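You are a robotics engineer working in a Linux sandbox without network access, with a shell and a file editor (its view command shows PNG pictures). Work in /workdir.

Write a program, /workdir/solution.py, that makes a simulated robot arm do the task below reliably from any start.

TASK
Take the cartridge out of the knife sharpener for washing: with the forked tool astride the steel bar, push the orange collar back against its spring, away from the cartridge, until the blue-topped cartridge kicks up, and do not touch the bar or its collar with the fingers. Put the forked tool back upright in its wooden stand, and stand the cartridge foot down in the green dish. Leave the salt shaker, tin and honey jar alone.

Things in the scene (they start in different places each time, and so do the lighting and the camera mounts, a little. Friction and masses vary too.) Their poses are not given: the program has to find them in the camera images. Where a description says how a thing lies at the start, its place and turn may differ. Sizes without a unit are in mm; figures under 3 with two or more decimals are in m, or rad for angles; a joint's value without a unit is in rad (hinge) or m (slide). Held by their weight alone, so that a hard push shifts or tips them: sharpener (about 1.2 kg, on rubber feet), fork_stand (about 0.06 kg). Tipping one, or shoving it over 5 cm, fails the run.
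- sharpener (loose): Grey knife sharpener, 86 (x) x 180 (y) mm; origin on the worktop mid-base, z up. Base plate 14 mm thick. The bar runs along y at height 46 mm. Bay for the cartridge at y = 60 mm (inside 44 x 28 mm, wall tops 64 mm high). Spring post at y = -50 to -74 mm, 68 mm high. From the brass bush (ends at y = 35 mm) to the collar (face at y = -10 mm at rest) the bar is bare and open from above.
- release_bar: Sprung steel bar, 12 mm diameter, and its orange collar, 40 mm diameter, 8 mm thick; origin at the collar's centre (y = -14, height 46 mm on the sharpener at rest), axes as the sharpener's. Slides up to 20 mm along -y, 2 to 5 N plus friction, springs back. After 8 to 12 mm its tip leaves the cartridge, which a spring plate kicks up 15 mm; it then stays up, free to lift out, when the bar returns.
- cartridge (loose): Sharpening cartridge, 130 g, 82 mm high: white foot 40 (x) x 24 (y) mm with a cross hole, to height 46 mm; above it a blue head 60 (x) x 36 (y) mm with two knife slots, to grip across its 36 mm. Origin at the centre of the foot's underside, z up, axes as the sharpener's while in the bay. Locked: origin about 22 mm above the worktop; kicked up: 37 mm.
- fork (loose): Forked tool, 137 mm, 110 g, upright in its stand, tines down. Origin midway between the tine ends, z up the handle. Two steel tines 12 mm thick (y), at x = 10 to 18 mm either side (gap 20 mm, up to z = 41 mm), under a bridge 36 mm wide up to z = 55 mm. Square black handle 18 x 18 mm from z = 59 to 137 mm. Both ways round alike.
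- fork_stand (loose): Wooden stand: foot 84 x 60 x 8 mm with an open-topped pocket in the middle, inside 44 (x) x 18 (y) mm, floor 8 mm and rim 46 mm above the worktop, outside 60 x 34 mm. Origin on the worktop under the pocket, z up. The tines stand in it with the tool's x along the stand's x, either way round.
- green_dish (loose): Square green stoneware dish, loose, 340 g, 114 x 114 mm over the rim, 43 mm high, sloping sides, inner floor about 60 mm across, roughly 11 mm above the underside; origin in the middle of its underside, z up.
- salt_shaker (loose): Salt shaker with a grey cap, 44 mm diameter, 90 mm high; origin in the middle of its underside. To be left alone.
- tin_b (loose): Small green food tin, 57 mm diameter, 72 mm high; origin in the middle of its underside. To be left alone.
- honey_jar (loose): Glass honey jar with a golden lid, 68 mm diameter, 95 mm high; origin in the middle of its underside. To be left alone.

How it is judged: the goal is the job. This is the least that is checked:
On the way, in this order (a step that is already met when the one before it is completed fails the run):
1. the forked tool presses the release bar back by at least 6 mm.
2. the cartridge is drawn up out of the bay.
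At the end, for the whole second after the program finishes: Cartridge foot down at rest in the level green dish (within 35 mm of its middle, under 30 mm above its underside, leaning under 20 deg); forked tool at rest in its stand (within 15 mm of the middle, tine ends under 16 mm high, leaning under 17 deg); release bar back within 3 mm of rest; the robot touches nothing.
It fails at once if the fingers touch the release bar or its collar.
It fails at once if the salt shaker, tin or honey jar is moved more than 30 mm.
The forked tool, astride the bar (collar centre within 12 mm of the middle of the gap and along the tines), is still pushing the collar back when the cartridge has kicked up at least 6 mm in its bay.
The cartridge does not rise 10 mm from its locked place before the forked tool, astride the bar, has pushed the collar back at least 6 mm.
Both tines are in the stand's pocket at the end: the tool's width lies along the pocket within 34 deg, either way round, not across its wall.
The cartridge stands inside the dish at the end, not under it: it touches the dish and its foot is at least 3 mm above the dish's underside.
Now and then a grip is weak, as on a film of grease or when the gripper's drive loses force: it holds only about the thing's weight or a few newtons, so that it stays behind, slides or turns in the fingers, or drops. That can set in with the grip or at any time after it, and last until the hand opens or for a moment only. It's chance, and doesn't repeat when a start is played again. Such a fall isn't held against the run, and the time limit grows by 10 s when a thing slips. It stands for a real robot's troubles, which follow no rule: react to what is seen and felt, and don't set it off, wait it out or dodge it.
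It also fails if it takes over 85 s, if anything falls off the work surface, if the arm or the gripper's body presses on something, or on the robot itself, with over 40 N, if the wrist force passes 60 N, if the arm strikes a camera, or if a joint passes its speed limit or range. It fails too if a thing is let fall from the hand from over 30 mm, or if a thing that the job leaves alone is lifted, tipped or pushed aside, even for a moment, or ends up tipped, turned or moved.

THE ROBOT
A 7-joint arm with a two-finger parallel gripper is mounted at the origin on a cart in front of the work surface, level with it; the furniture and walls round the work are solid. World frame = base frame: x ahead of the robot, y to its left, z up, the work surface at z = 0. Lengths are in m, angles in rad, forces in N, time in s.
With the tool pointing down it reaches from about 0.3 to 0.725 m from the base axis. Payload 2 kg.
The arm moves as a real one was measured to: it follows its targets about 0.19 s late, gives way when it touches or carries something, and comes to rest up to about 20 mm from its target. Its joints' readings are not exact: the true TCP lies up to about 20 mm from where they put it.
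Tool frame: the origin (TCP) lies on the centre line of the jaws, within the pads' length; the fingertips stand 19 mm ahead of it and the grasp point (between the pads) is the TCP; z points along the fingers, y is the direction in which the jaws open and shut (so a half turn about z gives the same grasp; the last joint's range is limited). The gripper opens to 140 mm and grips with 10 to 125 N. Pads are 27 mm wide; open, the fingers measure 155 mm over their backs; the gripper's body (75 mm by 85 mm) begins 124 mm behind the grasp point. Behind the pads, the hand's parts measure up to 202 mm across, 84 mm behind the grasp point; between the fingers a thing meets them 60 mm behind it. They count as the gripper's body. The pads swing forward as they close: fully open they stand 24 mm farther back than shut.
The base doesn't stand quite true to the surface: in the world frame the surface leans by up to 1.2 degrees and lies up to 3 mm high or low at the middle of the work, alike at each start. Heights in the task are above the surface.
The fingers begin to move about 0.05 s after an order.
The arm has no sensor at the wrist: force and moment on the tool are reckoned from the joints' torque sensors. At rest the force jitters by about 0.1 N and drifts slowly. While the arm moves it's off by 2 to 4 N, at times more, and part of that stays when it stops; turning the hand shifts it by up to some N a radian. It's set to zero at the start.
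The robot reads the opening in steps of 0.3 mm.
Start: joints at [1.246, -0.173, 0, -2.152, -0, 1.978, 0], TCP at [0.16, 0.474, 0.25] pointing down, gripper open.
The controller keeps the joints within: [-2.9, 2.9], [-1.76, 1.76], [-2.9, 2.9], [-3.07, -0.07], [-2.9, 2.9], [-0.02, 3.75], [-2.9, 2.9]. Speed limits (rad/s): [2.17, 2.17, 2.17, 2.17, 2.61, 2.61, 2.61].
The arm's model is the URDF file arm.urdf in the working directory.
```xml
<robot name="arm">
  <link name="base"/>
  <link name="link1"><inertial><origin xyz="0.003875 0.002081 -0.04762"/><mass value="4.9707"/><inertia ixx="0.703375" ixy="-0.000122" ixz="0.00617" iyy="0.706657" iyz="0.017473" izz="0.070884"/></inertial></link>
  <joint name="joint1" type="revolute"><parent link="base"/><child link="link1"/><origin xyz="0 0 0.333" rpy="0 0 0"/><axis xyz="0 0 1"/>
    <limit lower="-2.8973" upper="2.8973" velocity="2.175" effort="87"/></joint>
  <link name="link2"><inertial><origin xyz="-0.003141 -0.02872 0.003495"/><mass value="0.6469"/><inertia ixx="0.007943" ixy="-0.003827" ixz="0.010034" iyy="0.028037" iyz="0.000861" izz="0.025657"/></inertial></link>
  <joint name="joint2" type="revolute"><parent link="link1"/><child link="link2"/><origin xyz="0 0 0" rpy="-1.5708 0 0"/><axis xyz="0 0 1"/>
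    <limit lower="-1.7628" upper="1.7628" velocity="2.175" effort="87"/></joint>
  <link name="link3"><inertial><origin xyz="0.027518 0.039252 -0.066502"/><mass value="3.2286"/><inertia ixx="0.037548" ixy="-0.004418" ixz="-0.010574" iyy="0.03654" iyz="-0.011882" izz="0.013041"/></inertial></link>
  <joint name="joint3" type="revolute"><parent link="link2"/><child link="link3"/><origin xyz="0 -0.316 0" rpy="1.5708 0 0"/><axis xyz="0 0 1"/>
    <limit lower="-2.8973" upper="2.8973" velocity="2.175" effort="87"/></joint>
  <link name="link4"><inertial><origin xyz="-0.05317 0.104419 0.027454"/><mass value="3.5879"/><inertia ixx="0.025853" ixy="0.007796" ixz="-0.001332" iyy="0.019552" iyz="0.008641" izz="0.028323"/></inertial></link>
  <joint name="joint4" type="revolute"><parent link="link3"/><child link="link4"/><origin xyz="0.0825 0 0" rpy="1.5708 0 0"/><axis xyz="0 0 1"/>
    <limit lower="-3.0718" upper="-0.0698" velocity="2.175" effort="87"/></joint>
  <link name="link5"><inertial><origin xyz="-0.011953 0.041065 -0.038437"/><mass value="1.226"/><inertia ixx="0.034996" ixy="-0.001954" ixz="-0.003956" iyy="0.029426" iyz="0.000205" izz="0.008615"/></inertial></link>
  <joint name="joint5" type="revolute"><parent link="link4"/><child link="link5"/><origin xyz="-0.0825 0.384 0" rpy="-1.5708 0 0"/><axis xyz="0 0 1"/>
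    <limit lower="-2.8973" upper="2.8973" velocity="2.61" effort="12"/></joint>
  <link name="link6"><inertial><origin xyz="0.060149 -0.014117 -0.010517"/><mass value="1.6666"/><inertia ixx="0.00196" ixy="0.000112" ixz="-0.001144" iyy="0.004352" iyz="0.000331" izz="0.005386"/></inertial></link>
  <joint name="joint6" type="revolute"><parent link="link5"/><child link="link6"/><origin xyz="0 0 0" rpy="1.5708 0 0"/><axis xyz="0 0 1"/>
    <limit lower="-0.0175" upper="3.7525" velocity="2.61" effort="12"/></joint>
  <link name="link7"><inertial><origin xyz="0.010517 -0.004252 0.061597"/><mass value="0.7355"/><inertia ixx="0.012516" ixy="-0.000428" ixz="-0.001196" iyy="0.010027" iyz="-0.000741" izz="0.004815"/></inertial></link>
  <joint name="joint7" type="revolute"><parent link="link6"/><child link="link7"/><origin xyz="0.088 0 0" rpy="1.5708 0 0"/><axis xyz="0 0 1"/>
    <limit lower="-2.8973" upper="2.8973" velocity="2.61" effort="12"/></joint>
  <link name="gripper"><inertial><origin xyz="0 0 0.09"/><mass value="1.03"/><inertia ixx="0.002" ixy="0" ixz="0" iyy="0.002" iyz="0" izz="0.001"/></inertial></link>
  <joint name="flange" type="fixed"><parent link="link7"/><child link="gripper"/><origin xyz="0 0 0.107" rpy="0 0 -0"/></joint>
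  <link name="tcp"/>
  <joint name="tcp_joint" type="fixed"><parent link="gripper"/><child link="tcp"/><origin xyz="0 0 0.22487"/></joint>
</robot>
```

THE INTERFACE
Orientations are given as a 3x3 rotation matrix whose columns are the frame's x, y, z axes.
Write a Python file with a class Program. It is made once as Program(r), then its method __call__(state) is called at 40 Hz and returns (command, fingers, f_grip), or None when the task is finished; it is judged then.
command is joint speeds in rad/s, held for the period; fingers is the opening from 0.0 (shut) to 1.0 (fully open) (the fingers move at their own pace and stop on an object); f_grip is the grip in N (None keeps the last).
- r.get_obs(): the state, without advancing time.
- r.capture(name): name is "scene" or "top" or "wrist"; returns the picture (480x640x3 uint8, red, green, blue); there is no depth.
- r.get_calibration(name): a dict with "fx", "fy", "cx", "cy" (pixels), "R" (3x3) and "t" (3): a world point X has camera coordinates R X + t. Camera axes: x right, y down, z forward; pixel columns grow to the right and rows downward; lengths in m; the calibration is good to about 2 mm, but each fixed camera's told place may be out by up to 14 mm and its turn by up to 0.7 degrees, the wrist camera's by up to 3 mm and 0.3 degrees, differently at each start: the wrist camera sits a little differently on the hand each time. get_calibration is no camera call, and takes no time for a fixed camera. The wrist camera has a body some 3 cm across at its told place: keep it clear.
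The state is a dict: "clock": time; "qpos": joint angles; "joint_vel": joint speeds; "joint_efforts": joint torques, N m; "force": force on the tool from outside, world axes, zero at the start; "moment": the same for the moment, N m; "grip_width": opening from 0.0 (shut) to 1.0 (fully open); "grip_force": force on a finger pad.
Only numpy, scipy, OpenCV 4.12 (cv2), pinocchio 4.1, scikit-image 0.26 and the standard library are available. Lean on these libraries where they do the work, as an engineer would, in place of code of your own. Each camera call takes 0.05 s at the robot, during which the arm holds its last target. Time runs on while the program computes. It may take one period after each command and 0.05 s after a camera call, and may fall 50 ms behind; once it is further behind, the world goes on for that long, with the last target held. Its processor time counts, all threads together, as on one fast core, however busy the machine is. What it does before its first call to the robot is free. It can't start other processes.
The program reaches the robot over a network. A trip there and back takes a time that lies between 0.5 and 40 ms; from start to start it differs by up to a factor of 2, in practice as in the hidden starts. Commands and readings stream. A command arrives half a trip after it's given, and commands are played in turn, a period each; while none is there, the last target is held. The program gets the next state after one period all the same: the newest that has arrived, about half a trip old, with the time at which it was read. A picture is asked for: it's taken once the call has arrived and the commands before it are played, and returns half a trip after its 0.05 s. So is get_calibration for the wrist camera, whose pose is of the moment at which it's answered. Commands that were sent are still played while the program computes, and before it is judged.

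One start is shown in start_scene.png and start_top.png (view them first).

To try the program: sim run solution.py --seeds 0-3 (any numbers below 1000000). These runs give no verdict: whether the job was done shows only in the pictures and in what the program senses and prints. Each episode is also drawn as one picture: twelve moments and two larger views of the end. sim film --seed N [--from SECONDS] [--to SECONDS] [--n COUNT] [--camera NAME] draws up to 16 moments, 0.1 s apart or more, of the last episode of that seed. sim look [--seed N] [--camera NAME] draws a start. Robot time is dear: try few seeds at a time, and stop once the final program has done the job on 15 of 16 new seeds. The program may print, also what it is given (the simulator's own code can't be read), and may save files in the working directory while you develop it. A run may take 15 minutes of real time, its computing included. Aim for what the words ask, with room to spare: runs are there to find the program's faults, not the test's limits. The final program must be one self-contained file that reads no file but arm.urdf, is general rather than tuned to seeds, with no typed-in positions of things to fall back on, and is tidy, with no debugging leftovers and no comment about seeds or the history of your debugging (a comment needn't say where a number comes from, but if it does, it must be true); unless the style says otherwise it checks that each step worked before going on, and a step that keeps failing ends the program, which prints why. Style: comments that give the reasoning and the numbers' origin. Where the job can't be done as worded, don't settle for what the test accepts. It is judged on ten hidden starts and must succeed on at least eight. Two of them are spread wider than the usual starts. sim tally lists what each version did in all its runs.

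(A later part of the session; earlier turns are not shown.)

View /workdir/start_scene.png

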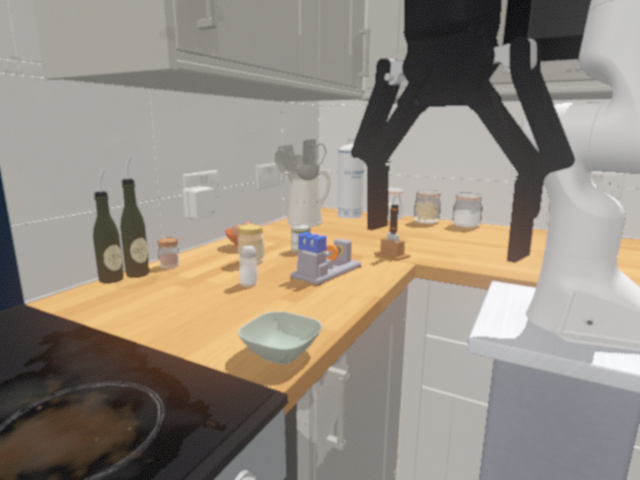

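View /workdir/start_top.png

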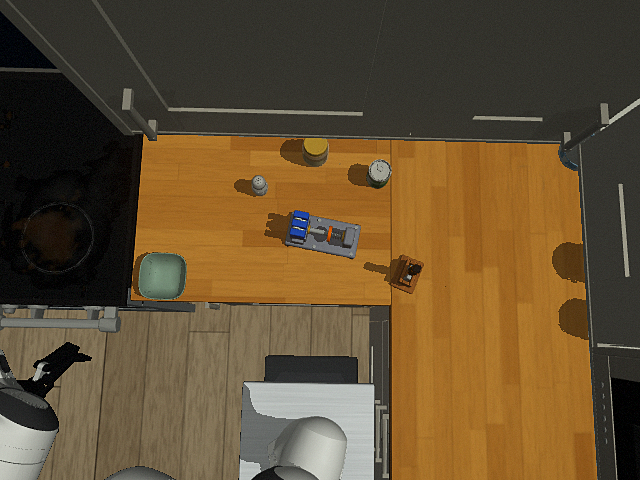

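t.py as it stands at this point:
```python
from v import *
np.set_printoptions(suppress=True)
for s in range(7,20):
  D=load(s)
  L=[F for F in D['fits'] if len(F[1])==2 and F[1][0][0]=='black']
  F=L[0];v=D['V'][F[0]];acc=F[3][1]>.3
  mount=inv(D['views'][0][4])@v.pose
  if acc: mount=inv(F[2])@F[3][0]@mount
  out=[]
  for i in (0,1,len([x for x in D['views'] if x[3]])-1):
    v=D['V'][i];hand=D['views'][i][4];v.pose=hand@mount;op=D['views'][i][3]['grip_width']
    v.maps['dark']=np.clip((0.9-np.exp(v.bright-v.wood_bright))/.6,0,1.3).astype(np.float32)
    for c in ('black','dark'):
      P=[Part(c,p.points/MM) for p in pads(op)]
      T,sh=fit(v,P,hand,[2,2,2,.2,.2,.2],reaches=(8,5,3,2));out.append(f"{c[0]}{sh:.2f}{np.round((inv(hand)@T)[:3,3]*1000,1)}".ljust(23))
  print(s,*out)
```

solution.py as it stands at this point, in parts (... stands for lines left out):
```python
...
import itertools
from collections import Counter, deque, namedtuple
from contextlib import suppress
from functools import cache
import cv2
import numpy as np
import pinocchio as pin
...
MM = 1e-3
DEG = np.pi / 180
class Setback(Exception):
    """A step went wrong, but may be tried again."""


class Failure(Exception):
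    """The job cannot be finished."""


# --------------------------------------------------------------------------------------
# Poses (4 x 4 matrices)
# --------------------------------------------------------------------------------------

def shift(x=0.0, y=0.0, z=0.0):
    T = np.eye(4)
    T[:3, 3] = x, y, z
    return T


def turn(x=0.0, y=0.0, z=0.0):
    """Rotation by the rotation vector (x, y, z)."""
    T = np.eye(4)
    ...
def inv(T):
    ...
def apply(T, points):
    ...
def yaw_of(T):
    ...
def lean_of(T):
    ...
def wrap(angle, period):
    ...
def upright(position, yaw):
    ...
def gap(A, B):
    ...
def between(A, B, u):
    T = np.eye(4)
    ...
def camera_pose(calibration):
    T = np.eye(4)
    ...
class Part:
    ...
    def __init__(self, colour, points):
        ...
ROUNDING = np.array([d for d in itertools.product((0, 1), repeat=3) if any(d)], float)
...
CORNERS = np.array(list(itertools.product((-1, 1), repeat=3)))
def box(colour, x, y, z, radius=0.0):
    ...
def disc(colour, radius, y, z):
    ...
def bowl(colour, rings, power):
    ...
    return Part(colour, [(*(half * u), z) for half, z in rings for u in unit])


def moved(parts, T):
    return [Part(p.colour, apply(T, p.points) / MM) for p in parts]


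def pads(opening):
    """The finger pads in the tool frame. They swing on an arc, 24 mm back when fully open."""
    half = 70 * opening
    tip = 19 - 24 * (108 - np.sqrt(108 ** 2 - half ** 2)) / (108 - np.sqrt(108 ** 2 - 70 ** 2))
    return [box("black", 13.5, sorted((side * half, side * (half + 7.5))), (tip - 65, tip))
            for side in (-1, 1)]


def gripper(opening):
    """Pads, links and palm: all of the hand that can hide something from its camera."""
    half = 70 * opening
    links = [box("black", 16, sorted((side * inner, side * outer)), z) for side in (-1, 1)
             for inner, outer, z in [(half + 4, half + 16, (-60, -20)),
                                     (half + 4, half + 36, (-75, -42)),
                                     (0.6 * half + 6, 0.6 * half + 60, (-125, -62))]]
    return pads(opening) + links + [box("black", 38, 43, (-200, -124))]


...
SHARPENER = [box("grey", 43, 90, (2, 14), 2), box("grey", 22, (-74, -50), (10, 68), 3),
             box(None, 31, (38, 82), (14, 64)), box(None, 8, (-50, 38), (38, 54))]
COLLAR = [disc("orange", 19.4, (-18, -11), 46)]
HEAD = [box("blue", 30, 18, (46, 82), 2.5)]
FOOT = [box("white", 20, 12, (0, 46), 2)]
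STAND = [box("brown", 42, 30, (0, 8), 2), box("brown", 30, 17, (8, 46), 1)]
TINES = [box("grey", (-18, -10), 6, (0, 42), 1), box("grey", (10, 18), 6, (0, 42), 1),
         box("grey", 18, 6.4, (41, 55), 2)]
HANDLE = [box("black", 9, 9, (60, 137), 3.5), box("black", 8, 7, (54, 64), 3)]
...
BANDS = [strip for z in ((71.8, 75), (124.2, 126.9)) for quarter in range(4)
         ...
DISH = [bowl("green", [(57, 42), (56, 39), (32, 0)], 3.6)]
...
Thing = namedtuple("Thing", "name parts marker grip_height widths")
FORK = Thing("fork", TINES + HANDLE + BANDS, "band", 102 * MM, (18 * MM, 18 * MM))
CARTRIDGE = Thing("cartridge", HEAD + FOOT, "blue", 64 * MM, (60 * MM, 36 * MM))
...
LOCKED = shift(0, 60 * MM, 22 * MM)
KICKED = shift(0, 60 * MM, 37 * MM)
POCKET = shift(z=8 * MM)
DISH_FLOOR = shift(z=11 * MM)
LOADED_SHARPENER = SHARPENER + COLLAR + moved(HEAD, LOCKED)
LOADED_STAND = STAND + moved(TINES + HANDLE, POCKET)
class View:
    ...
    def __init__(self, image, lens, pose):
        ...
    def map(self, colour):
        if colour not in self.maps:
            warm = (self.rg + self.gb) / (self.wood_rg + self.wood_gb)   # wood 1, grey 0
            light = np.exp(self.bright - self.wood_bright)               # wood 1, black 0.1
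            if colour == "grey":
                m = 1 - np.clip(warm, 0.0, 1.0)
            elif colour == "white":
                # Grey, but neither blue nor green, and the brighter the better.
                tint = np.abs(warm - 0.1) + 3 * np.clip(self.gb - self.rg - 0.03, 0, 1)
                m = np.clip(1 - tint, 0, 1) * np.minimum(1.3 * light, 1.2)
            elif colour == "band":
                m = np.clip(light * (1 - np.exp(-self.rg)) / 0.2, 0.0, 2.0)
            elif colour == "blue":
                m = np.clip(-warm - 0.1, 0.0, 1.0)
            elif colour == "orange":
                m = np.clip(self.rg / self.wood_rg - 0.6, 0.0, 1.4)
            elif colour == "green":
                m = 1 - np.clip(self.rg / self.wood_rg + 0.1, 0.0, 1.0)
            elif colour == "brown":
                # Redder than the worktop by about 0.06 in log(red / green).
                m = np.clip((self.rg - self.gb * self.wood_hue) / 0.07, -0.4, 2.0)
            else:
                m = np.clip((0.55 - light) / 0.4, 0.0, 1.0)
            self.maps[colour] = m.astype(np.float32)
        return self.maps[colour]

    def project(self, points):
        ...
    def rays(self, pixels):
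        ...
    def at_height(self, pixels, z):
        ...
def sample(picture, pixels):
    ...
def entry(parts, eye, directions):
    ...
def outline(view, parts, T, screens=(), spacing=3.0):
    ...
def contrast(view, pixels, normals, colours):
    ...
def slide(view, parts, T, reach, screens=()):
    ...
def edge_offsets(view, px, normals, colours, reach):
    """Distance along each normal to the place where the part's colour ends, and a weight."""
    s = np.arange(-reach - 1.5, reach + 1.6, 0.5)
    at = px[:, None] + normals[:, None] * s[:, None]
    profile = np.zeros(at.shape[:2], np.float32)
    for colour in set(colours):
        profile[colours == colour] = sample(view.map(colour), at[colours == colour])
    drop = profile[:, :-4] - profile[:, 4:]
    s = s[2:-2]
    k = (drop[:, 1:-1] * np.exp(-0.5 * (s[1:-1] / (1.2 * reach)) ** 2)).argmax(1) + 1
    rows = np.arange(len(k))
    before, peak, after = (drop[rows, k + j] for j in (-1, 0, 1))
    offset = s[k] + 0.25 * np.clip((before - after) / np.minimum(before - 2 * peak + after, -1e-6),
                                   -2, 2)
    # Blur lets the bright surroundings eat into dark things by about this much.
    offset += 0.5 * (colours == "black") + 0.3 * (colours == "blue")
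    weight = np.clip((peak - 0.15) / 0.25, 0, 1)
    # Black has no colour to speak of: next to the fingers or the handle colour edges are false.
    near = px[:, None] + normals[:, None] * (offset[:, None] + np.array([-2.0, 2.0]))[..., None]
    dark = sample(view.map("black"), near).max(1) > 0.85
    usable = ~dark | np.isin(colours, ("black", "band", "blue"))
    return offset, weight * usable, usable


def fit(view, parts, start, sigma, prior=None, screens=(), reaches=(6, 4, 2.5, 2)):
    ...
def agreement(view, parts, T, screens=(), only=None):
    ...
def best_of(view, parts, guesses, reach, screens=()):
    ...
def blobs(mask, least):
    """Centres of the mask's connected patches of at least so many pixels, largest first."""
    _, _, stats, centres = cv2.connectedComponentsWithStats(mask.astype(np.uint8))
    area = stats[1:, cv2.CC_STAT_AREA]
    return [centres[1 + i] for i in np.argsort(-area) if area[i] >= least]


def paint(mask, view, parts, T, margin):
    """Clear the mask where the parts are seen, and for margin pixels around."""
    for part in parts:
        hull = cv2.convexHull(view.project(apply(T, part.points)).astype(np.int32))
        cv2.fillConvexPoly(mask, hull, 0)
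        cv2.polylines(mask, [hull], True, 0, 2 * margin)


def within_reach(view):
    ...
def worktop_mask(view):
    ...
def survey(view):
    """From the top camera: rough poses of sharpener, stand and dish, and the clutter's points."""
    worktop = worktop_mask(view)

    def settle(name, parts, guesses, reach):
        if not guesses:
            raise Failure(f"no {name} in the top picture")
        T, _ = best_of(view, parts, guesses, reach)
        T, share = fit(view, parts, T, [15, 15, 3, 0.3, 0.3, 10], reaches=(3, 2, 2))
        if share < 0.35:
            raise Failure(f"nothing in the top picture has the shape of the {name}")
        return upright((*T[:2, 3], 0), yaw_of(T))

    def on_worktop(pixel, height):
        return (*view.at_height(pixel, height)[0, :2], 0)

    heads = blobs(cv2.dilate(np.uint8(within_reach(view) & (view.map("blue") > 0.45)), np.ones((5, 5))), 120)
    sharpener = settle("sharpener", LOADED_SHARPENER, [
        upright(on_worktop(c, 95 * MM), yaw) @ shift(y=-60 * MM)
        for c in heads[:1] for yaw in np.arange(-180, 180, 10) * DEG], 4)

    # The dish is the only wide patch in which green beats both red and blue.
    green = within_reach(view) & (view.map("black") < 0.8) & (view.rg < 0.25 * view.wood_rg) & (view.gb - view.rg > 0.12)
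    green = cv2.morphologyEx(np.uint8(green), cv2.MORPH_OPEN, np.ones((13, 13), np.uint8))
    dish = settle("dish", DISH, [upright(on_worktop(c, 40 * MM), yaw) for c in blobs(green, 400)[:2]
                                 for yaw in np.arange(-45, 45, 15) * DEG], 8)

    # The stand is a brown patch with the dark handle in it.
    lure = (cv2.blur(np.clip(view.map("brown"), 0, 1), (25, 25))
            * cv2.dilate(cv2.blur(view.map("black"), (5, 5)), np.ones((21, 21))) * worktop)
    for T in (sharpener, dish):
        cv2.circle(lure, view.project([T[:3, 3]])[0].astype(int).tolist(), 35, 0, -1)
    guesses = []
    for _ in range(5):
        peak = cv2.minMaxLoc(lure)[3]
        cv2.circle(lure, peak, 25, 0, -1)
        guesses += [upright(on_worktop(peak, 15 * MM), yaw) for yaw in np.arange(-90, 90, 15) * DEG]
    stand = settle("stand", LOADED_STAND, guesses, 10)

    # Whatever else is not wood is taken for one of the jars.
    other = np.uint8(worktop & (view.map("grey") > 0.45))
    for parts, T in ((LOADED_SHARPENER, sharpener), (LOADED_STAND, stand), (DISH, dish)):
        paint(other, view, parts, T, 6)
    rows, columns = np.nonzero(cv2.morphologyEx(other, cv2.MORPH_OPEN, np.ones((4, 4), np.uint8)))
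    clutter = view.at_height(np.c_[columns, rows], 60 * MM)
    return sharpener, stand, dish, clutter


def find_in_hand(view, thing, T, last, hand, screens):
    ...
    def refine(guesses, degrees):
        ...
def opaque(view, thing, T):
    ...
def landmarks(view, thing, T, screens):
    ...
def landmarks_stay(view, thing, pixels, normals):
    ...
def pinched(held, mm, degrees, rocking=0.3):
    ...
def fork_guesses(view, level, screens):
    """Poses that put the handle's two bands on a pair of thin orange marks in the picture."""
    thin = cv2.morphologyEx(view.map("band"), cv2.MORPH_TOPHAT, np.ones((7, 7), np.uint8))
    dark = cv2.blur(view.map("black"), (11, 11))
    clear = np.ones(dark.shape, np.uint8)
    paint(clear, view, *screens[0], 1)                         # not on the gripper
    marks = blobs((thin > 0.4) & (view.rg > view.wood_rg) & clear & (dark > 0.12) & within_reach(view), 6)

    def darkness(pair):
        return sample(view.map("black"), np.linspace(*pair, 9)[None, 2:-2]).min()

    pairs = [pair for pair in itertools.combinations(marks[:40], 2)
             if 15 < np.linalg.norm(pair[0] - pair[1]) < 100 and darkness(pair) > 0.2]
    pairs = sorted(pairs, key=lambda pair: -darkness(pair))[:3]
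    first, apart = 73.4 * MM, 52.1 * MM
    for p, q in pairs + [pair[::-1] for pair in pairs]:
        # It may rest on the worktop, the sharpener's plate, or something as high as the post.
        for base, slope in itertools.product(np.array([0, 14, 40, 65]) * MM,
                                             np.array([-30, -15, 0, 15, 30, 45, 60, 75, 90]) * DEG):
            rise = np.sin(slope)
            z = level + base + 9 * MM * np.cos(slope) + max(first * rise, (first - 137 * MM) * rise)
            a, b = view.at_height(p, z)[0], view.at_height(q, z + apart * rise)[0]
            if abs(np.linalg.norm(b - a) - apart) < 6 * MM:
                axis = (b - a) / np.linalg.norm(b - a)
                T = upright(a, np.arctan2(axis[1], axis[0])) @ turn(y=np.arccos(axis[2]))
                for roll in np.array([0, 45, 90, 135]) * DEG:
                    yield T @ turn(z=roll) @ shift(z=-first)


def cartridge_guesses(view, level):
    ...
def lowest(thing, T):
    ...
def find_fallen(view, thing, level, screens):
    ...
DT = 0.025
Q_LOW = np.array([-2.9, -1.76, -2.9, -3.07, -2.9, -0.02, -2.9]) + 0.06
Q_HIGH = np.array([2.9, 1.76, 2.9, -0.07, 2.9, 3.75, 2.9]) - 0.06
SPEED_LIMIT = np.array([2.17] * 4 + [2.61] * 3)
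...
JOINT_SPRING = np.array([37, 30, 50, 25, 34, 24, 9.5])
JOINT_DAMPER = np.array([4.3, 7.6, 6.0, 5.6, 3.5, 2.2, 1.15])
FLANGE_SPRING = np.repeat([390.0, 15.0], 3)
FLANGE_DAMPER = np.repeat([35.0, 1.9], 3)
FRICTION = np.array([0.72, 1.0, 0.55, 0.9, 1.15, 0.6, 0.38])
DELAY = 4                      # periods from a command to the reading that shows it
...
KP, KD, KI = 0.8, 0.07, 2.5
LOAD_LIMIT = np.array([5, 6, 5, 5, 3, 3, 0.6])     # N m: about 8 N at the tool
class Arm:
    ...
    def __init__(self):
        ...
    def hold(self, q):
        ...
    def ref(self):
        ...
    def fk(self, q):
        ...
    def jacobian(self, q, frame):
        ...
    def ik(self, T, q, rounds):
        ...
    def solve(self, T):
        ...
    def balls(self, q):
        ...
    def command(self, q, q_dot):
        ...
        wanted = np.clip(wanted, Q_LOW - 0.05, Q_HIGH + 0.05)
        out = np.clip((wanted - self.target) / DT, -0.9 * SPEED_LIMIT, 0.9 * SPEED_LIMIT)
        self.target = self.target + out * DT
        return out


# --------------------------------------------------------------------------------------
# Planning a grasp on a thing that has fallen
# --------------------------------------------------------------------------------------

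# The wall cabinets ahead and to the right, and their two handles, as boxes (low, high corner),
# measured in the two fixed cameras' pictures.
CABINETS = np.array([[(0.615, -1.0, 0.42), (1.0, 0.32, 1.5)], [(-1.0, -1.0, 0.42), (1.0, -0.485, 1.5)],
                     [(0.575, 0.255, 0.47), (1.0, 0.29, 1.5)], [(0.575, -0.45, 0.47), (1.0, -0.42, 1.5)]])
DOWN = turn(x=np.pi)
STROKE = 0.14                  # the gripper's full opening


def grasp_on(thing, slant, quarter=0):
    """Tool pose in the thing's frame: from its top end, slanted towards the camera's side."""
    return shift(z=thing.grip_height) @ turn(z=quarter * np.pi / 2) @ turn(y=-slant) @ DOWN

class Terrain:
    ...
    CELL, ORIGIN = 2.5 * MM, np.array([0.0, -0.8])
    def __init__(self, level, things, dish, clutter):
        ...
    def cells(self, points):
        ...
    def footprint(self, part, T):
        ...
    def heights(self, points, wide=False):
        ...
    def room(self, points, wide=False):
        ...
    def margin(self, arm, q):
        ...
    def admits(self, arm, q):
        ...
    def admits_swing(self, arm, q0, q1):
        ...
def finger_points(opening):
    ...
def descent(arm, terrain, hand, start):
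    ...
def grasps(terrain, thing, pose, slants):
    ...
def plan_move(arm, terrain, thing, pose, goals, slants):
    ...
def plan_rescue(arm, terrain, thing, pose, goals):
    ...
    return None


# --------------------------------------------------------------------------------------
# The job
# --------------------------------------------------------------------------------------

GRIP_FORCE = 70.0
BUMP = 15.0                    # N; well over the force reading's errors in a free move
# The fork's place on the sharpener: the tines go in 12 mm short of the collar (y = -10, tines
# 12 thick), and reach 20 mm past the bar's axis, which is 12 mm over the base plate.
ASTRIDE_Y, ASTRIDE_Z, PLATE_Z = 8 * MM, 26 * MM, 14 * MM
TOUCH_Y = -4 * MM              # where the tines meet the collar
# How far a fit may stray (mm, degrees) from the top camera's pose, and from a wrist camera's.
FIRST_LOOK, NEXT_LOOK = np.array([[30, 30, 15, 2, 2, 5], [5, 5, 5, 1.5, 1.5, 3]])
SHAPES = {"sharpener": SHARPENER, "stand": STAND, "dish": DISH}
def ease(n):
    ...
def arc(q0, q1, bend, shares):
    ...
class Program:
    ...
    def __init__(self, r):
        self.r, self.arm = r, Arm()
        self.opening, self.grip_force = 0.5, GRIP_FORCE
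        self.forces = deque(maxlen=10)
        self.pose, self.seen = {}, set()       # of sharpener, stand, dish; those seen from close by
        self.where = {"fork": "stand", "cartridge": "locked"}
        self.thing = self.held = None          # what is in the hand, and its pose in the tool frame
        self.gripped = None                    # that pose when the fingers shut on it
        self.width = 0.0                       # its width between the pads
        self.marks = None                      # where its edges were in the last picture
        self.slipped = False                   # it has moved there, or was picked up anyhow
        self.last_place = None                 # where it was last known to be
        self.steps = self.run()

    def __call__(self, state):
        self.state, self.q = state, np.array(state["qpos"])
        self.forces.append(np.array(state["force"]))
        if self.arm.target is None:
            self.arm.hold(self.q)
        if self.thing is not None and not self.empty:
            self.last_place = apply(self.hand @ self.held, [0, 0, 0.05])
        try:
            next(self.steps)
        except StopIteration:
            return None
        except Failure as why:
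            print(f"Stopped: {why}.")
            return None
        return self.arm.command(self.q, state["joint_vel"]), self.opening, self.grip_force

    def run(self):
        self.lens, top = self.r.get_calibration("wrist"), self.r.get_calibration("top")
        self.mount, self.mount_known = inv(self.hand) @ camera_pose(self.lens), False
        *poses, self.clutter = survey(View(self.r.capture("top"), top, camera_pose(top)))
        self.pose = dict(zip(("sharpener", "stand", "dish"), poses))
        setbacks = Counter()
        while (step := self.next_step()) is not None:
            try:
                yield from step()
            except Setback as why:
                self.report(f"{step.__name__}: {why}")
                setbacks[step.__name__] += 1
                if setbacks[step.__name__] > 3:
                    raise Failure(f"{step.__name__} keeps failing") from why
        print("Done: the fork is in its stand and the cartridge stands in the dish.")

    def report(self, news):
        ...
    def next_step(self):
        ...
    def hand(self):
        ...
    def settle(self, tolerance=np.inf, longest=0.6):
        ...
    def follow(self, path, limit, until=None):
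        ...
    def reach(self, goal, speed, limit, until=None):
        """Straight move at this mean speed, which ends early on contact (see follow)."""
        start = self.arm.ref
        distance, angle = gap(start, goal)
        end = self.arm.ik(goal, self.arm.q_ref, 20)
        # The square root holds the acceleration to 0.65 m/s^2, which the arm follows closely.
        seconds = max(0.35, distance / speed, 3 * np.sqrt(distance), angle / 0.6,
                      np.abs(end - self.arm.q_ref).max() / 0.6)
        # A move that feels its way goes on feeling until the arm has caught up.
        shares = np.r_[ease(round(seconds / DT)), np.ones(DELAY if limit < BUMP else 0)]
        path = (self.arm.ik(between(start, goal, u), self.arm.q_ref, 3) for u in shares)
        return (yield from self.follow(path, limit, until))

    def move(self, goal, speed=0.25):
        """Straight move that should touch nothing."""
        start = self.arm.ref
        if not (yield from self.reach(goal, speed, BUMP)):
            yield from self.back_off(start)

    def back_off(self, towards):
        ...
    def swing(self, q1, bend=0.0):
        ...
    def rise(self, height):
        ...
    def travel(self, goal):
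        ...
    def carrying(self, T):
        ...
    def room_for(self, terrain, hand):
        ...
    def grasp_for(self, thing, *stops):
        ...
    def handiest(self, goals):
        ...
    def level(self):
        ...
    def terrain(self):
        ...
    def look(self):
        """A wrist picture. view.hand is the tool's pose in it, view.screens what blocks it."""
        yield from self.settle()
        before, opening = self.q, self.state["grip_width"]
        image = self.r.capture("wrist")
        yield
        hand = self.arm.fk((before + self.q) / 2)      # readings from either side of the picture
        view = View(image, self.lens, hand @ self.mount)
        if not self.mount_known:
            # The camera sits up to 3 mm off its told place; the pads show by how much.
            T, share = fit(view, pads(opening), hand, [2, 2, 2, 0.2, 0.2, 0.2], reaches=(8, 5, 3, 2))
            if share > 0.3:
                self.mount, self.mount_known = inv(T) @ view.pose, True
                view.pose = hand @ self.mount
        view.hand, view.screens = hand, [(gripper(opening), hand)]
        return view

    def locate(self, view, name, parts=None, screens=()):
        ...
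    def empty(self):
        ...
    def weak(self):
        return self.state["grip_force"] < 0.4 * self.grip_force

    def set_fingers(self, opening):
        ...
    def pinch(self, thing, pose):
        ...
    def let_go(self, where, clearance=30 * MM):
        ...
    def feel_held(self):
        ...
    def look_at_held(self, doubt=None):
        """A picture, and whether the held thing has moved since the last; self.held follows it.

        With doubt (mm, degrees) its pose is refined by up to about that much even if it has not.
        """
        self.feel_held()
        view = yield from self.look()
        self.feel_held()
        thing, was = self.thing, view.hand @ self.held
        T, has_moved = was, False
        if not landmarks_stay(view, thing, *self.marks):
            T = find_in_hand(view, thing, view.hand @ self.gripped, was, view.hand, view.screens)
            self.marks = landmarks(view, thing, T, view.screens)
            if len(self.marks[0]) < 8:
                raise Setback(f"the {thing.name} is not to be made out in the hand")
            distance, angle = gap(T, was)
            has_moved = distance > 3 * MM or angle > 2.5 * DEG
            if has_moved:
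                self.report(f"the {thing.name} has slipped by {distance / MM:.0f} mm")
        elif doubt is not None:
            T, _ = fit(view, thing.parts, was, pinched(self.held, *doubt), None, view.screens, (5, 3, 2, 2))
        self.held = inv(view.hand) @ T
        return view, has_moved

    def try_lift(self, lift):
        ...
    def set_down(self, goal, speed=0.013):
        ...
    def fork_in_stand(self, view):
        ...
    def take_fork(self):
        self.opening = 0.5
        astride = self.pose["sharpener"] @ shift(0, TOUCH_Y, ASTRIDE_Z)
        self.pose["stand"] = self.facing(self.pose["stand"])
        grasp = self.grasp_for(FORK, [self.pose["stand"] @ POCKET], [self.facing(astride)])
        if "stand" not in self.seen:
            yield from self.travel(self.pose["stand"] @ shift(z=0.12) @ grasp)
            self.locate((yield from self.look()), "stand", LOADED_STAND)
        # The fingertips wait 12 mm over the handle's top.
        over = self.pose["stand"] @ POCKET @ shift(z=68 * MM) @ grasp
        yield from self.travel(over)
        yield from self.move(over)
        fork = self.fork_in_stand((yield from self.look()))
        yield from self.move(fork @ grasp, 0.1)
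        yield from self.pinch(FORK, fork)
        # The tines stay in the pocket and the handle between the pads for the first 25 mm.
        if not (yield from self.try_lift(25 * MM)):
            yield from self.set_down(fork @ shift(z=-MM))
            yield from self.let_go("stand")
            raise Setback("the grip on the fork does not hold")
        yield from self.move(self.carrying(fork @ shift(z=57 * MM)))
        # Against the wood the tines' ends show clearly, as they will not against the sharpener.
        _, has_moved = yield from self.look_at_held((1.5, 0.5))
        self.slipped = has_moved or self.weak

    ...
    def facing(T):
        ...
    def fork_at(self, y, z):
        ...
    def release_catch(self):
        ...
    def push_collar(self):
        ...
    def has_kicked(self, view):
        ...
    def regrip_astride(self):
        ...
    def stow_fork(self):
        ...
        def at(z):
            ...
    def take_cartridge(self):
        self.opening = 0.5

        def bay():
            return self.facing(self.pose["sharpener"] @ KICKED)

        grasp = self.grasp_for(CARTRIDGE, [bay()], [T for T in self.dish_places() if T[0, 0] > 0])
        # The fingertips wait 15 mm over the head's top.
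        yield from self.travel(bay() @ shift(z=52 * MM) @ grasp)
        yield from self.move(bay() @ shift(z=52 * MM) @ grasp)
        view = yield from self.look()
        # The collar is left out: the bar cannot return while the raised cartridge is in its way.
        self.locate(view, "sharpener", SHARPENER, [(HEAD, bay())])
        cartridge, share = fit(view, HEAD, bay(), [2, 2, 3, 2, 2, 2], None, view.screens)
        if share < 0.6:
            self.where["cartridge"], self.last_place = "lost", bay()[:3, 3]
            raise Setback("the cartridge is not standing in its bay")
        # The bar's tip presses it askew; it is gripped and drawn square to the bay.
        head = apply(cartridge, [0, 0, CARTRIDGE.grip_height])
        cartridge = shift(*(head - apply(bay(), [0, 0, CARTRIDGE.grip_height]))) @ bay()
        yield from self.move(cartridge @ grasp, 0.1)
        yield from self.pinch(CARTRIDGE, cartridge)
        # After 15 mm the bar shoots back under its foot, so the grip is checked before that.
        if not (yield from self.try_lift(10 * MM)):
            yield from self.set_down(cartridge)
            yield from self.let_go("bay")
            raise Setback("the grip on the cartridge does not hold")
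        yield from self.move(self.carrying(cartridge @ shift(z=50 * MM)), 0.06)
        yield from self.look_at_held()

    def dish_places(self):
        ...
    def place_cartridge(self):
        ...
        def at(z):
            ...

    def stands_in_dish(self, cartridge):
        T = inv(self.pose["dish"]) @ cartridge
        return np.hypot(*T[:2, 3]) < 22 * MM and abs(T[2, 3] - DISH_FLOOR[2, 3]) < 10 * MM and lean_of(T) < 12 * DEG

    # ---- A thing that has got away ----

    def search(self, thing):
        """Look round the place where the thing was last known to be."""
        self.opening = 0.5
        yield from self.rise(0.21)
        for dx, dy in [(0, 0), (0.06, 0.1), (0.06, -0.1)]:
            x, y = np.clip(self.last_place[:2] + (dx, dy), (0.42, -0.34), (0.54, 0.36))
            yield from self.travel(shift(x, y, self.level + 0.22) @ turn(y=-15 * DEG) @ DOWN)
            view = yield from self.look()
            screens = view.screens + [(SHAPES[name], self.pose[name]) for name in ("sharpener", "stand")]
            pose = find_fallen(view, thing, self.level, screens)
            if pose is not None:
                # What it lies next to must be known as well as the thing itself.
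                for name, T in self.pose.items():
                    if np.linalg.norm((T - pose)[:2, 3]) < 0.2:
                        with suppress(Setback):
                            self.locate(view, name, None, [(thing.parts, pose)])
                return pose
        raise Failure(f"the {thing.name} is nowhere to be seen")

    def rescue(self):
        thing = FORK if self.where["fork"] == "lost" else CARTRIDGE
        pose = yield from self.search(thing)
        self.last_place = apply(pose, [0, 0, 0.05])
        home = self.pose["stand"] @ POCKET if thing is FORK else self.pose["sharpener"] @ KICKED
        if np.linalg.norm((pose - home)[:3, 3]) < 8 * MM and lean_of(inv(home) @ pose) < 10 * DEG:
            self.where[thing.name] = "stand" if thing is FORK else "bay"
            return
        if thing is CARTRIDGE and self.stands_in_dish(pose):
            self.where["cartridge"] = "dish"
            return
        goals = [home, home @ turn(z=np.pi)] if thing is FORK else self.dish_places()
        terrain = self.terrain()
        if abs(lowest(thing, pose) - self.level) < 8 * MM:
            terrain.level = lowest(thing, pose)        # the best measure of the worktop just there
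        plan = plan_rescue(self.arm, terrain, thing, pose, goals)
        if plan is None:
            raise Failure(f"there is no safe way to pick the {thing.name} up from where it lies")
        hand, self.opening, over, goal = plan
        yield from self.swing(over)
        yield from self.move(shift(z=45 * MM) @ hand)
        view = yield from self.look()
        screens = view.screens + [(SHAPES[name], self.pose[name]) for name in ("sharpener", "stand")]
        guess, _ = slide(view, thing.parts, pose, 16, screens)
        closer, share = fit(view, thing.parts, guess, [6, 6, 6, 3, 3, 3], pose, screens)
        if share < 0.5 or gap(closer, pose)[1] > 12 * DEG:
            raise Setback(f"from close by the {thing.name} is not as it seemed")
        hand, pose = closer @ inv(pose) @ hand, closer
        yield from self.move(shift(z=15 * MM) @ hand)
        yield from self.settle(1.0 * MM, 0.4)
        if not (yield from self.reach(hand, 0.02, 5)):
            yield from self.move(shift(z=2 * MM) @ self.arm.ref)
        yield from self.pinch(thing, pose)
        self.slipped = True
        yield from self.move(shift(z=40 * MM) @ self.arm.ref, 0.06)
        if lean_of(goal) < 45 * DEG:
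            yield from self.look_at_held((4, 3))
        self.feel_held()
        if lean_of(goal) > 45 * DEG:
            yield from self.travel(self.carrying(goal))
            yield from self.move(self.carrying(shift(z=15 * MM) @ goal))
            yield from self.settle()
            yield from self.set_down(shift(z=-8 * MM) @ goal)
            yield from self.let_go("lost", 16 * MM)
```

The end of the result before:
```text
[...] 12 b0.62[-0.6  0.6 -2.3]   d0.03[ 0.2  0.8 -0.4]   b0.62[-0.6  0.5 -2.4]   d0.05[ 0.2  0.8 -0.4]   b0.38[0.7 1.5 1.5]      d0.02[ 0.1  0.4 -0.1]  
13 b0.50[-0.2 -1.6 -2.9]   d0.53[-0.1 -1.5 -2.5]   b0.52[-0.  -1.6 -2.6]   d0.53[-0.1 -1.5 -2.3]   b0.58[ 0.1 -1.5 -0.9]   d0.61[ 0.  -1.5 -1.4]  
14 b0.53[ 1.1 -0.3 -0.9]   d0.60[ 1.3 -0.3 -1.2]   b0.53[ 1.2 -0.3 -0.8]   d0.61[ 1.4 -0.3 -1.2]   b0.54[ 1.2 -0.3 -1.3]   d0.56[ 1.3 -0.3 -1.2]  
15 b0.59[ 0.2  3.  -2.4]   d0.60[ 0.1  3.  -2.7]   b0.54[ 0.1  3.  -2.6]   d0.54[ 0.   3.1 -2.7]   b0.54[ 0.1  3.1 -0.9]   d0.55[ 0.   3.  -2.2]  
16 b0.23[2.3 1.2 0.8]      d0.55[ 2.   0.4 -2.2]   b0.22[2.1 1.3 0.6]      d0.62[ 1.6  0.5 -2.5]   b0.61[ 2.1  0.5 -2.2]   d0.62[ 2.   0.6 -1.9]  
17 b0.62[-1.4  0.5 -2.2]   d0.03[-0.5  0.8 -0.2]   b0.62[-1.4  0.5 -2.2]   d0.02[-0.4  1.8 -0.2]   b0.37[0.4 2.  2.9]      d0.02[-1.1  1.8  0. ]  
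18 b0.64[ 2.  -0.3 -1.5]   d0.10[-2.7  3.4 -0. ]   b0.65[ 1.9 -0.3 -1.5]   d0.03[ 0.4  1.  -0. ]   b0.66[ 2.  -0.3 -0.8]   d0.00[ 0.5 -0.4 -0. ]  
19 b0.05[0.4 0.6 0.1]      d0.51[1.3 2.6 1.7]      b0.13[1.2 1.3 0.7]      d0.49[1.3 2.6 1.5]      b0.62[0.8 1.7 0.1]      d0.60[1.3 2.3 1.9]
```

```bash
cd /workdir && python3 - <<'E'
s=open('vis.py').read()
s=s.replace('''    return [box("black", 13.5, sorted(''','''    return [box("dark", 13.5, sorted(''')
s=s.replace('''            else:
                m = np.clip((0.55 - light)''','''            elif colour == "dark":
                # For the pads, which glare on the lens can turn as light as shaded wood.
                m = np.clip((0.9 - light) / 0.6, 0.0, 1.3)
            else:
                m = np.clip((0.55 - light)''')
s=s.replace('offset += 0.5 * (colours == "black") + 0.3','offset += 0.5 * (colours == "black") + 0.3')
s=s.replace('("black", "band", "blue"))','("black", "dark", "band", "blue"))')
s=s.replace('''    return pads(opening) + links + [box("black", 38, 43, (-200, -124))]''','''    return pads(opening, "black") + links + [box("black", 38, 43, (-200, -124))]''')
s=s.replace('def pads(opening):','def pads(opening, colour):').replace('[box("dark", 13.5, sorted(','[box(colour, 13.5, sorted(')
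open('vis.py','w').write(s)
s=open('task.py').read()
s=s.replace("if not self.mount_known:","if not self.mount_known and self.thing is None:")
s=s.replace("T, share = fit(view, pads(opening), hand, [2, 2, 2, 0.2, 0.2, 0.2], reaches=(8, 5, 3, 2))",'T, share = fit(view, pads(opening, "dark"), hand, [2] * 3 + [0.2] * 3, reaches=(8, 5, 3, 2))')
open('task.py','w').write(s)
E
cat head.py vis.py find.py arm.py plan.py task.py > solution.py; sed -i "s/P=\[Part(c,p.points\/MM) for p in pads(op)\]/P=pads(op,c)/" t.py; python3 t.py
```

```text
7 b0.61[ 0.8  0.8 -1.7]   d0.50[ 0.5  0.9 -2.2]   b0.61[ 0.9  0.8 -1.7]   d0.50[ 0.5  0.9 -2.3]   b0.60[ 0.6  0.9 -0.4]   d0.53[ 0.5  0.9 -1.5]  
8 b0.63[ 1.2  1.2 -0.4]   d0.57[ 1.1  1.2 -1.1]   b0.61[ 1.2  1.1 -0.6]   d0.55[ 1.1  1.2 -1. ]   b0.60[ 1.1  1.1 -1. ]   d0.60[ 1.1  1.  -1.6]  
9 b0.60[-0.1 -1.2 -1.9]   d0.61[ 0.  -1.1 -1.3]   b0.61[ 0.  -1.2 -2. ]   d0.61[ 0.1 -1.  -1.3]   b0.49[-0.  -1.  -1.5]   d0.50[-0.1 -1.  -1.1]  
10 b0.56[1.7 2.2 0.2]      d0.55[ 1.7  2.2 -0.3]   b0.56[1.8 2.2 0.7]      d0.52[1.7 2.3 0.3]      b0.47[1.8 2.3 0.6]      d0.48[ 1.6  2.3 -0.1]  
11 b0.61[ 2.4 -1.1  0. ]   d0.61[ 2.5 -1.1 -0.3]   b0.56[ 2.3 -1.1  0. ]   d0.61[ 2.6 -1.1 -0.2]   b0.58[ 2.4 -1.   0. ]   d0.53[ 2.2 -1.  -0.7]  
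12 b0.62[-0.6  0.6 -2.3]   d0.55[-0.6  0.7 -2.7]   b0.62[-0.6  0.5 -2.4]   d0.55[-0.6  0.7 -2.8]   b0.38[0.7 1.5 1.5]      d0.33[0.8 1.7 1.7]     
13 b0.50[-0.2 -1.6 -2.9]   d0.53[-0.1 -1.5 -2.5]   b0.52[-0.  -1.6 -2.6]   d0.53[-0.1 -1.5 -2.3]   b0.58[ 0.1 -1.5 -0.9]   d0.61[ 0.  -1.5 -1.4]  
14 b0.53[ 1.1 -0.3 -0.9]   d0.57[ 1.3 -0.3 -1.2]   b0.53[ 1.2 -0.3 -0.8]   d0.57[ 1.4 -0.3 -1.2]   b0.54[ 1.2 -0.3 -1.3]   d0.55[ 1.3 -0.3 -1.2]  
15 b0.59[ 0.2  3.  -2.4]   d0.60[ 0.1  3.  -2.7]   b0.54[ 0.1  3.  -2.6]   d0.54[ 0.   3.1 -2.7]   b0.54[ 0.1  3.1 -0.9]   d0.55[ 0.   3.  -2.2]  
16 b0.23[2.3 1.2 0.8]      d0.55[ 2.   0.4 -2.2]   b0.22[2.1 1.3 0.6]      d0.62[ 1.6  0.5 -2.5]   b0.61[ 2.1  0.5 -2.2]   d0.62[ 2.   0.6 -1.9]  
17 b0.62[-1.4  0.5 -2.2]   d0.62[-1.5  0.6 -2.5]   b0.62[-1.4  0.5 -2.2]   d0.60[-1.5  0.6 -2.5]   b0.37[0.4 2.  2.9]      d0.36[0.2 2.1 2.8]     
18 b0.64[ 2.  -0.3 -1.5]   d0.58[ 1.8 -0.2 -2.7]   b0.65[ 1.9 -0.3 -1.5]   d0.60[ 1.9 -0.2 -2.6]   b0.66[ 2.  -0.3 -0.8]   d0.59[ 2.  -0.2 -2.5]  
19 b0.05[0.4 0.6 0.1]      d0.26[1.3 2.6 1.7]      b0.13[1.2 1.3 0.7]      d0.28[0.9 2.3 0.4]      b0.62[0.8 1.7 0.1]      d0.57[ 0.5  1.7 -0.6]
```

```bash
cd /workdir && python3 - <<'E'
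s=open('task.py').read()
old=s[s.index("        if not self.mount_known and self.thing is None:"):s.index("        view.hand, view.screens = hand,")]
new='''        if self.mount_share < 0.45 and self.thing is None:
            # The camera sits up to 3 mm off its told place; the pads show by how much. About 0.6
            # of their outline is in plain sight, half that when one is over the black hob.
            T, share = fit(view, pads(opening, "dark"), hand, [2] * 3 + [0.2] * 3, reaches=(8, 5, 3, 2))
            if share > max(0.2, self.mount_share):
                self.mount, self.mount_share = inv(T) @ view.pose, share
                view.pose = hand @ self.mount
'''
s=s.replace(old,new).replace("self.mount, self.mount_known = inv(self.hand) @ camera_pose(self.lens), False","self.mount, self.mount_share = inv(self.hand) @ camera_pose(self.lens), 0.0")
open('task.py','w').write(s)
s=open('find.py').read()
s='''

# --------------------------------------------------------------------------------------
# Finding things: at the start, in the hand, and after a fall
# --------------------------------------------------------------------------------------
'''+s[1:]
open('find.py','w').write(s)
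E
cat head.py vis.py find.py arm.py plan.py task.py > solution.py; awk 'length>100{print FILENAME":"FNR": "length}' head.py vis.py find.py arm.py plan.py task.py | wc -l;  awk 'length>104{print FILENAME":"FNR": "$0}' head.py vis.py find.py arm.py plan.py task.py; python3 -m pyflakes solution.py; python3 - <<'E'
import ast,re
src=open('/workdir/solution.py').read();t=ast.parse(src)
names=set()
for n in ast.walk(t):
    if isinstance(n,(ast.FunctionDef,ast.ClassDef)): names.add(n.name)
    if isinstance(n,ast.Name) and isinstance(n.ctx,ast.Store): names.add(n.id)
    if isinstance(n,ast.Attribute) and isinstance(n.ctx,ast.Store): names.add(n.attr)
print([n for n in names if len(re.findall(r'\b'+n+r'\b',src))<2])
for f in ast.walk(t):
    if isinstance(f,ast.FunctionDef):
        st={n.id for n in ast.walk(f) if isinstance(n,ast.Name) and isinstance(n.ctx,ast.Store)}|{a.arg for a in f.args.args}
        ld={n.id for n in ast.walk(f) if isinstance(n,ast.Name) and isinstance(n.ctx,ast.Load)}
        if st-ld-{'_','self'}: print(f.name,st-ld-{'_'})
E
```

```text
33
find.py:58:     heads = blobs(cv2.dilate(np.uint8(within_reach(view) & (view.map("blue") > 0.45)), np.ones((5, 5))), 120)
find.py:64:     green = within_reach(view) & (view.map("black") < 0.8) & (view.rg < 0.25 * view.wood_rg) & (view.gb - view.rg > 0.12)
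find.py:118:             results.append((slide(view, thing.parts, F, 0, screens)[1] * share * opaque(view, thing, F), F))
find.py:166:     marks = blobs((thin > 0.4) & (view.rg > view.wood_rg) & clear & (dark > 0.12) & within_reach(view), 6)
find.py:191:     blue = cv2.morphologyEx(np.uint8(view.map("blue") > 0.45), cv2.MORPH_CLOSE, np.ones((7, 7), np.uint8))
arm.py:76:         """Centres and radii of balls that roughly cover gripper body, camera, wrist with its tab, and forearm."""
plan.py:10:                      [(0.575, 0.255, 0.47), (1.0, 0.29, 1.5)], [(0.575, -0.45, 0.47), (1.0, -0.42, 1.5)]])
task.py:170:             corners = np.vstack([p.low + (CORNERS > 0) * (p.high - p.low) for p in self.thing.parts[:2]])
task.py:240:             sharpener = sharpener + moved(HEAD, LOCKED if self.where["cartridge"] == "locked" else KICKED)
task.py:368:             T, _ = fit(view, thing.parts, was, pinched(self.held, *doubt), None, view.screens, (5, 3, 2, 2))
task.py:375:         yield from self.reach(self.carrying(start @ self.held @ shift(z=lift)), 0.06, 15, lambda: self.weak)
task.py:390:         guess, _ = best_of(view, FORK.parts, [stand @ POCKET @ turn(x=a * DEG) for a in (0, -4, 4, -8, 8)],
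task.py:497:         fork = self.facing(self.pose["sharpener"] @ shift(np.clip(here[0, 3], -3 * MM, 3 * MM), here[1, 3], PLATE_Z))
task.py:507:         way = inv(self.pose["stand"]) @ self.handiest([self.pose["stand"] @ turn(z=a) for a in (0, np.pi)])
task.py:593:         cartridge, share = fit(view, HEAD, at(0), [5, 5, 3, 4, 4, 5], None, view.screens, (8, 6, 4, 2, 2))
task.py:600:         return np.hypot(*T[:2, 3]) < 22 * MM and abs(T[2, 3] - DISH_FLOOR[2, 3]) < 10 * MM and lean_of(T) < 12 * DEG
task.py:612:             screens = view.screens + [(SHAPES[name], self.pose[name]) for name in ("sharpener", "stand")]
['Program', '__call__']
```

```bash
cd /workdir && python3 - <<'E'
def sub(fn,*pairs):
    s=open(fn).read()
    for a,b in pairs:
        assert a in s,(fn,a)
        s=s.replace(a,b)
    open(fn,'w').write(s)
sub('find.py',
('''    heads = blobs(cv2.dilate(np.uint8(within_reach(view) & (view.map("blue") > 0.45)), np.ones((5, 5))), 120)
''','''    # The cartridge's head is the largest blue patch; the sharpener may be turned any way about it.
    blue = within_reach(view) & (view.map("blue") > 0.45)
    heads = blobs(cv2.dilate(np.uint8(blue), np.ones((5, 5))), 120)
'''),
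('''    green = within_reach(view) & (view.map("black") < 0.8) & (view.rg < 0.25 * view.wood_rg) & (view.gb - view.rg > 0.12)
''','''    green = (within_reach(view) & (view.map("black") < 0.8)
             & (view.rg < 0.25 * view.wood_rg) & (view.gb - view.rg > 0.12))
'''),
('''            results.append((slide(view, thing.parts, F, 0, screens)[1] * share * opaque(view, thing, F), F))
''','''            _, score = slide(view, thing.parts, F, 0, screens)
            results.append((score * share * opaque(view, thing, F), F))
'''),
('''    marks = blobs((thin > 0.4) & (view.rg > view.wood_rg) & clear & (dark > 0.12) & within_reach(view), 6)
''','''    orange = (thin > 0.4) & (view.rg > view.wood_rg)
    marks = blobs(orange & clear & (dark > 0.12) & within_reach(view), 6)
'''),
('''    blue = cv2.morphologyEx(np.uint8(view.map("blue") > 0.45), cv2.MORPH_CLOSE, np.ones((7, 7), np.uint8))
''','''    blue = cv2.morphologyEx(np.uint8(view.map("blue") > 0.45), cv2.MORPH_CLOSE, np.ones((7, 7)))
'''),
('''    first, apart = 73.4 * MM, 52.1 * MM
''','''    first, apart = 73.4 * MM, 52.1 * MM                        # the middles of BANDS
'''),
('def paint(','def blank('),('paint(other','blank(other'),('paint(clear','blank(clear'),
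)
sub('arm.py',('"""Centres and radii of balls that roughly cover gripper body, camera, wrist with its tab, and forearm."""','"""Centres and radii of balls round gripper body, camera, wrist (with its tab), forearm."""'))
sub('plan.py',('''CABINETS = np.array([[(0.615, -1.0, 0.42), (1.0, 0.32, 1.5)], [(-1.0, -1.0, 0.42), (1.0, -0.485, 1.5)],
                     [(0.575, 0.255, 0.47), (1.0, 0.29, 1.5)], [(0.575, -0.45, 0.47), (1.0, -0.42, 1.5)]])''','''CABINETS = np.array([[(0.615, -1.0, 0.42), (1.0, 0.32, 1.5)],
                     [(-1.0, -1.0, 0.42), (1.0, -0.485, 1.5)],
                     [(0.575, 0.255, 0.47), (1.0, 0.29, 1.5)],
                     [(0.575, -0.45, 0.47), (1.0, -0.42, 1.5)]])'''),
("# Planning a grasp on a thing that has fallen","# Keeping clear of things, and planning a grasp on one that has fallen"))
sub('task.py',
('''            corners = np.vstack([p.low + (CORNERS > 0) * (p.high - p.low) for p in self.thing.parts[:2]])
''','''            corners = np.vstack([np.where(CORNERS > 0, p.high, p.low) for p in self.thing.parts[:2]])
'''),
('''            sharpener = sharpener + moved(HEAD, LOCKED if self.where["cartridge"] == "locked" else KICKED)
''','''            place = LOCKED if self.where["cartridge"] == "locked" else KICKED
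            sharpener = sharpener + moved(HEAD, place)
'''),
('''            T, _ = fit(view, thing.parts, was, pinched(self.held, *doubt), None, view.screens, (5, 3, 2, 2))
''','''            freedom = pinched(self.held, *doubt)
            T, _ = fit(view, thing.parts, was, freedom, None, view.screens, (5, 3, 2, 2))
'''),
('''        start = self.arm.ref
        yield from self.reach(self.carrying(start @ self.held @ shift(z=lift)), 0.06, 15, lambda: self.weak)
''','''        goal = self.carrying(self.arm.ref @ self.held @ shift(z=lift))
        yield from self.reach(goal, 0.06, BUMP, lambda: self.weak)
'''),
('''        guess, _ = best_of(view, FORK.parts, [stand @ POCKET @ turn(x=a * DEG) for a in (0, -4, 4, -8, 8)],
                           2, screens)
''','''        leaning = [stand @ POCKET @ turn(x=a * DEG) for a in (0, -4, 4, -8, 8)]
        guess, _ = best_of(view, FORK.parts, leaning, 2, screens)
'''),
('''        fork = self.facing(self.pose["sharpener"] @ shift(np.clip(here[0, 3], -3 * MM, 3 * MM), here[1, 3], PLATE_Z))
''','''        aside = np.clip(here[0, 3], -3 * MM, 3 * MM)           # the bar leaves it no more play
        fork = self.facing(self.pose["sharpener"] @ shift(aside, here[1, 3], PLATE_Z))
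'''),
('''        way = inv(self.pose["stand"]) @ self.handiest([self.pose["stand"] @ turn(z=a) for a in (0, np.pi)])
''','''        stand = self.pose["stand"]
        way = inv(stand) @ self.handiest([stand, stand @ turn(z=np.pi)])
'''),
('''        cartridge, share = fit(view, HEAD, at(0), [5, 5, 3, 4, 4, 5], None, view.screens, (8, 6, 4, 2, 2))
''','''        cartridge, share = fit(view, HEAD, at(0), [5, 5, 3, 4, 4, 5], None, view.screens,
                               (8, 6, 4, 2, 2))
'''),
('''        return np.hypot(*T[:2, 3]) < 22 * MM and abs(T[2, 3] - DISH_FLOOR[2, 3]) < 10 * MM and lean_of(T) < 12 * DEG
''','''        return (np.hypot(*T[:2, 3]) < 22 * MM and abs(T[2, 3] - DISH_FLOOR[2, 3]) < 10 * MM
                and lean_of(T) < 12 * DEG)
'''),
('''            screens = view.screens + [(SHAPES[name], self.pose[name]) for name in ("sharpener", "stand")]
            pose = find_fallen(view, thing, self.level, screens)
''','''            pose = find_fallen(view, thing, self.level, self.all_screens(view))
'''),
('''        screens = view.screens + [(SHAPES[name], self.pose[name]) for name in ("sharpener", "stand")]
''','''        screens = self.all_screens(view)
'''),
('''    def search(self, thing):''','''    def all_screens(self, view):
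        return view.screens + [(SHAPES[name], self.pose[name]) for name in ("sharpener", "stand")]

    def search(self, thing):'''),
('''    def rescue(self):
''','''    def rescue(self):
        """Find the lost thing and take it up again, or lay it down so that it can be next time."""
'''),
('''        self.steps = self.run()
''','''        self.state = self.q = self.lens = self.clutter = None
        self.mount, self.mount_share = None, 0.0   # the camera on the hand, and how well it is known
        self.steps = self.run()
'''),
("self.mount, self.mount_share = inv(self.hand) @ camera_pose(self.lens), 0.0","self.mount = inv(self.hand) @ camera_pose(self.lens)"),
('''GRIP_FORCE = 70.0
''','''GRIP_FORCE = 70.0              # N; the collar's 5 N act on a lever of 80 mm below the pads
'''),
("self.opening, self.grip_force = 0.5, GRIP_FORCE","self.opening = 0.5"),
("self.opening, self.grip_force","self.opening, GRIP_FORCE"),
("0.4 * self.grip_force","0.4 * GRIP_FORCE"),
('''        self.feel_held()
        if lean_of(goal) > 45 * DEG:
''','''        else:
            self.feel_held()
'''),
)
E
cat head.py vis.py find.py arm.py plan.py task.py > solution.py; tail -22 solution.py; grep -n "grip_force" solution.py; grep -n "Done\|print(" solution.py; sim run solution.py --seeds 100-103
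```

```text
        screens = self.all_screens(view)
        guess, _ = slide(view, thing.parts, pose, 16, screens)
        closer, share = fit(view, thing.parts, guess, [6, 6, 6, 3, 3, 3], pose, screens)
        if share < 0.5 or gap(closer, pose)[1] > 12 * DEG:
            raise Setback(f"from close by the {thing.name} is not as it seemed")
        hand, pose = closer @ inv(pose) @ hand, closer
        yield from self.move(shift(z=15 * MM) @ hand)
        yield from self.settle(1.0 * MM, 0.4)
        if not (yield from self.reach(hand, 0.02, 5)):
            yield from self.move(shift(z=2 * MM) @ self.arm.ref)
        yield from self.pinch(thing, pose)
        self.slipped = True
        yield from self.move(shift(z=40 * MM) @ self.arm.ref, 0.06)
        if lean_of(goal) < 45 * DEG:
            yield from self.look_at_held((4, 3))
        else:
            self.feel_held()
            yield from self.travel(self.carrying(goal))
            yield from self.move(self.carrying(shift(z=15 * MM) @ goal))
            yield from self.settle()
            yield from self.set_down(shift(z=-8 * MM) @ goal)
            yield from self.let_go("lost", 16 * MM)
1202:        return self.state["grip_force"] < 0.4 * GRIP_FORCE
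770:            cv2.fillConvexPoly(top, self.footprint(bowl(None, [(half, 0)], 3.6), dish), z * MM)
773:                patch = cv2.fillConvexPoly(np.zeros_like(top), self.footprint(part, T), part.high[2])
780:    def footprint(self, part, T):
957:            print(f"Stopped: {why}.")
975:        print("Done: the fork is in its stand and the cartridge stands in the dish.")
978:        print(f"{self.state['clock']:.1f} s: {news}.")
seed 100: ran (40.52 s, 0.06 s of it while the program computed)
  peaks (forces smoothed over 0.04 s; joint_speed as a share of its limit): {'wrist_N': 4.92, 'joint_speed': 0.55}
  printed:
    Done: the fork is in its stand and the cartridge stands in the dish.
seed 101: ran (36.78 s, 0.12 s of it while the program computed)
  peaks (forces smoothed over 0.04 s; joint_speed as a share of its limit): {'wrist_N': 4.74, 'joint_speed': 0.47}
  printed:
    Done: the fork is in its stand and the cartridge stands in the dish.
seed 102: ran (36.16 s, 0.26 s of it while the program computed)
  peaks (forces smoothed over 0.04 s; joint_speed as a share of its limit): {'wrist_N': 6.41, 'joint_speed': 0.45}
  printed:
    Done: the fork is in its stand and the cartridge stands in the dish.
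seed 103: ran (38.43 s, 0.27 s of it while the program computed)
  peaks (forces smoothed over 0.04 s; joint_speed as a share of its limit): {'wrist_N': 4.81, 'joint_speed': 0.55}
  printed:
    Done: the fork is in its stand and the cartridge stands in the dish.
seed 100 drawn, picture: /workdir/pics/film_69_100.png
seed 101 drawn, picture: /workdir/pics/film_69_101.png
seed 102 drawn, picture: /workdir/pics/film_69_102.png
seed 103 drawn, picture: /workdir/pics/film_69_103.png
4 run
```

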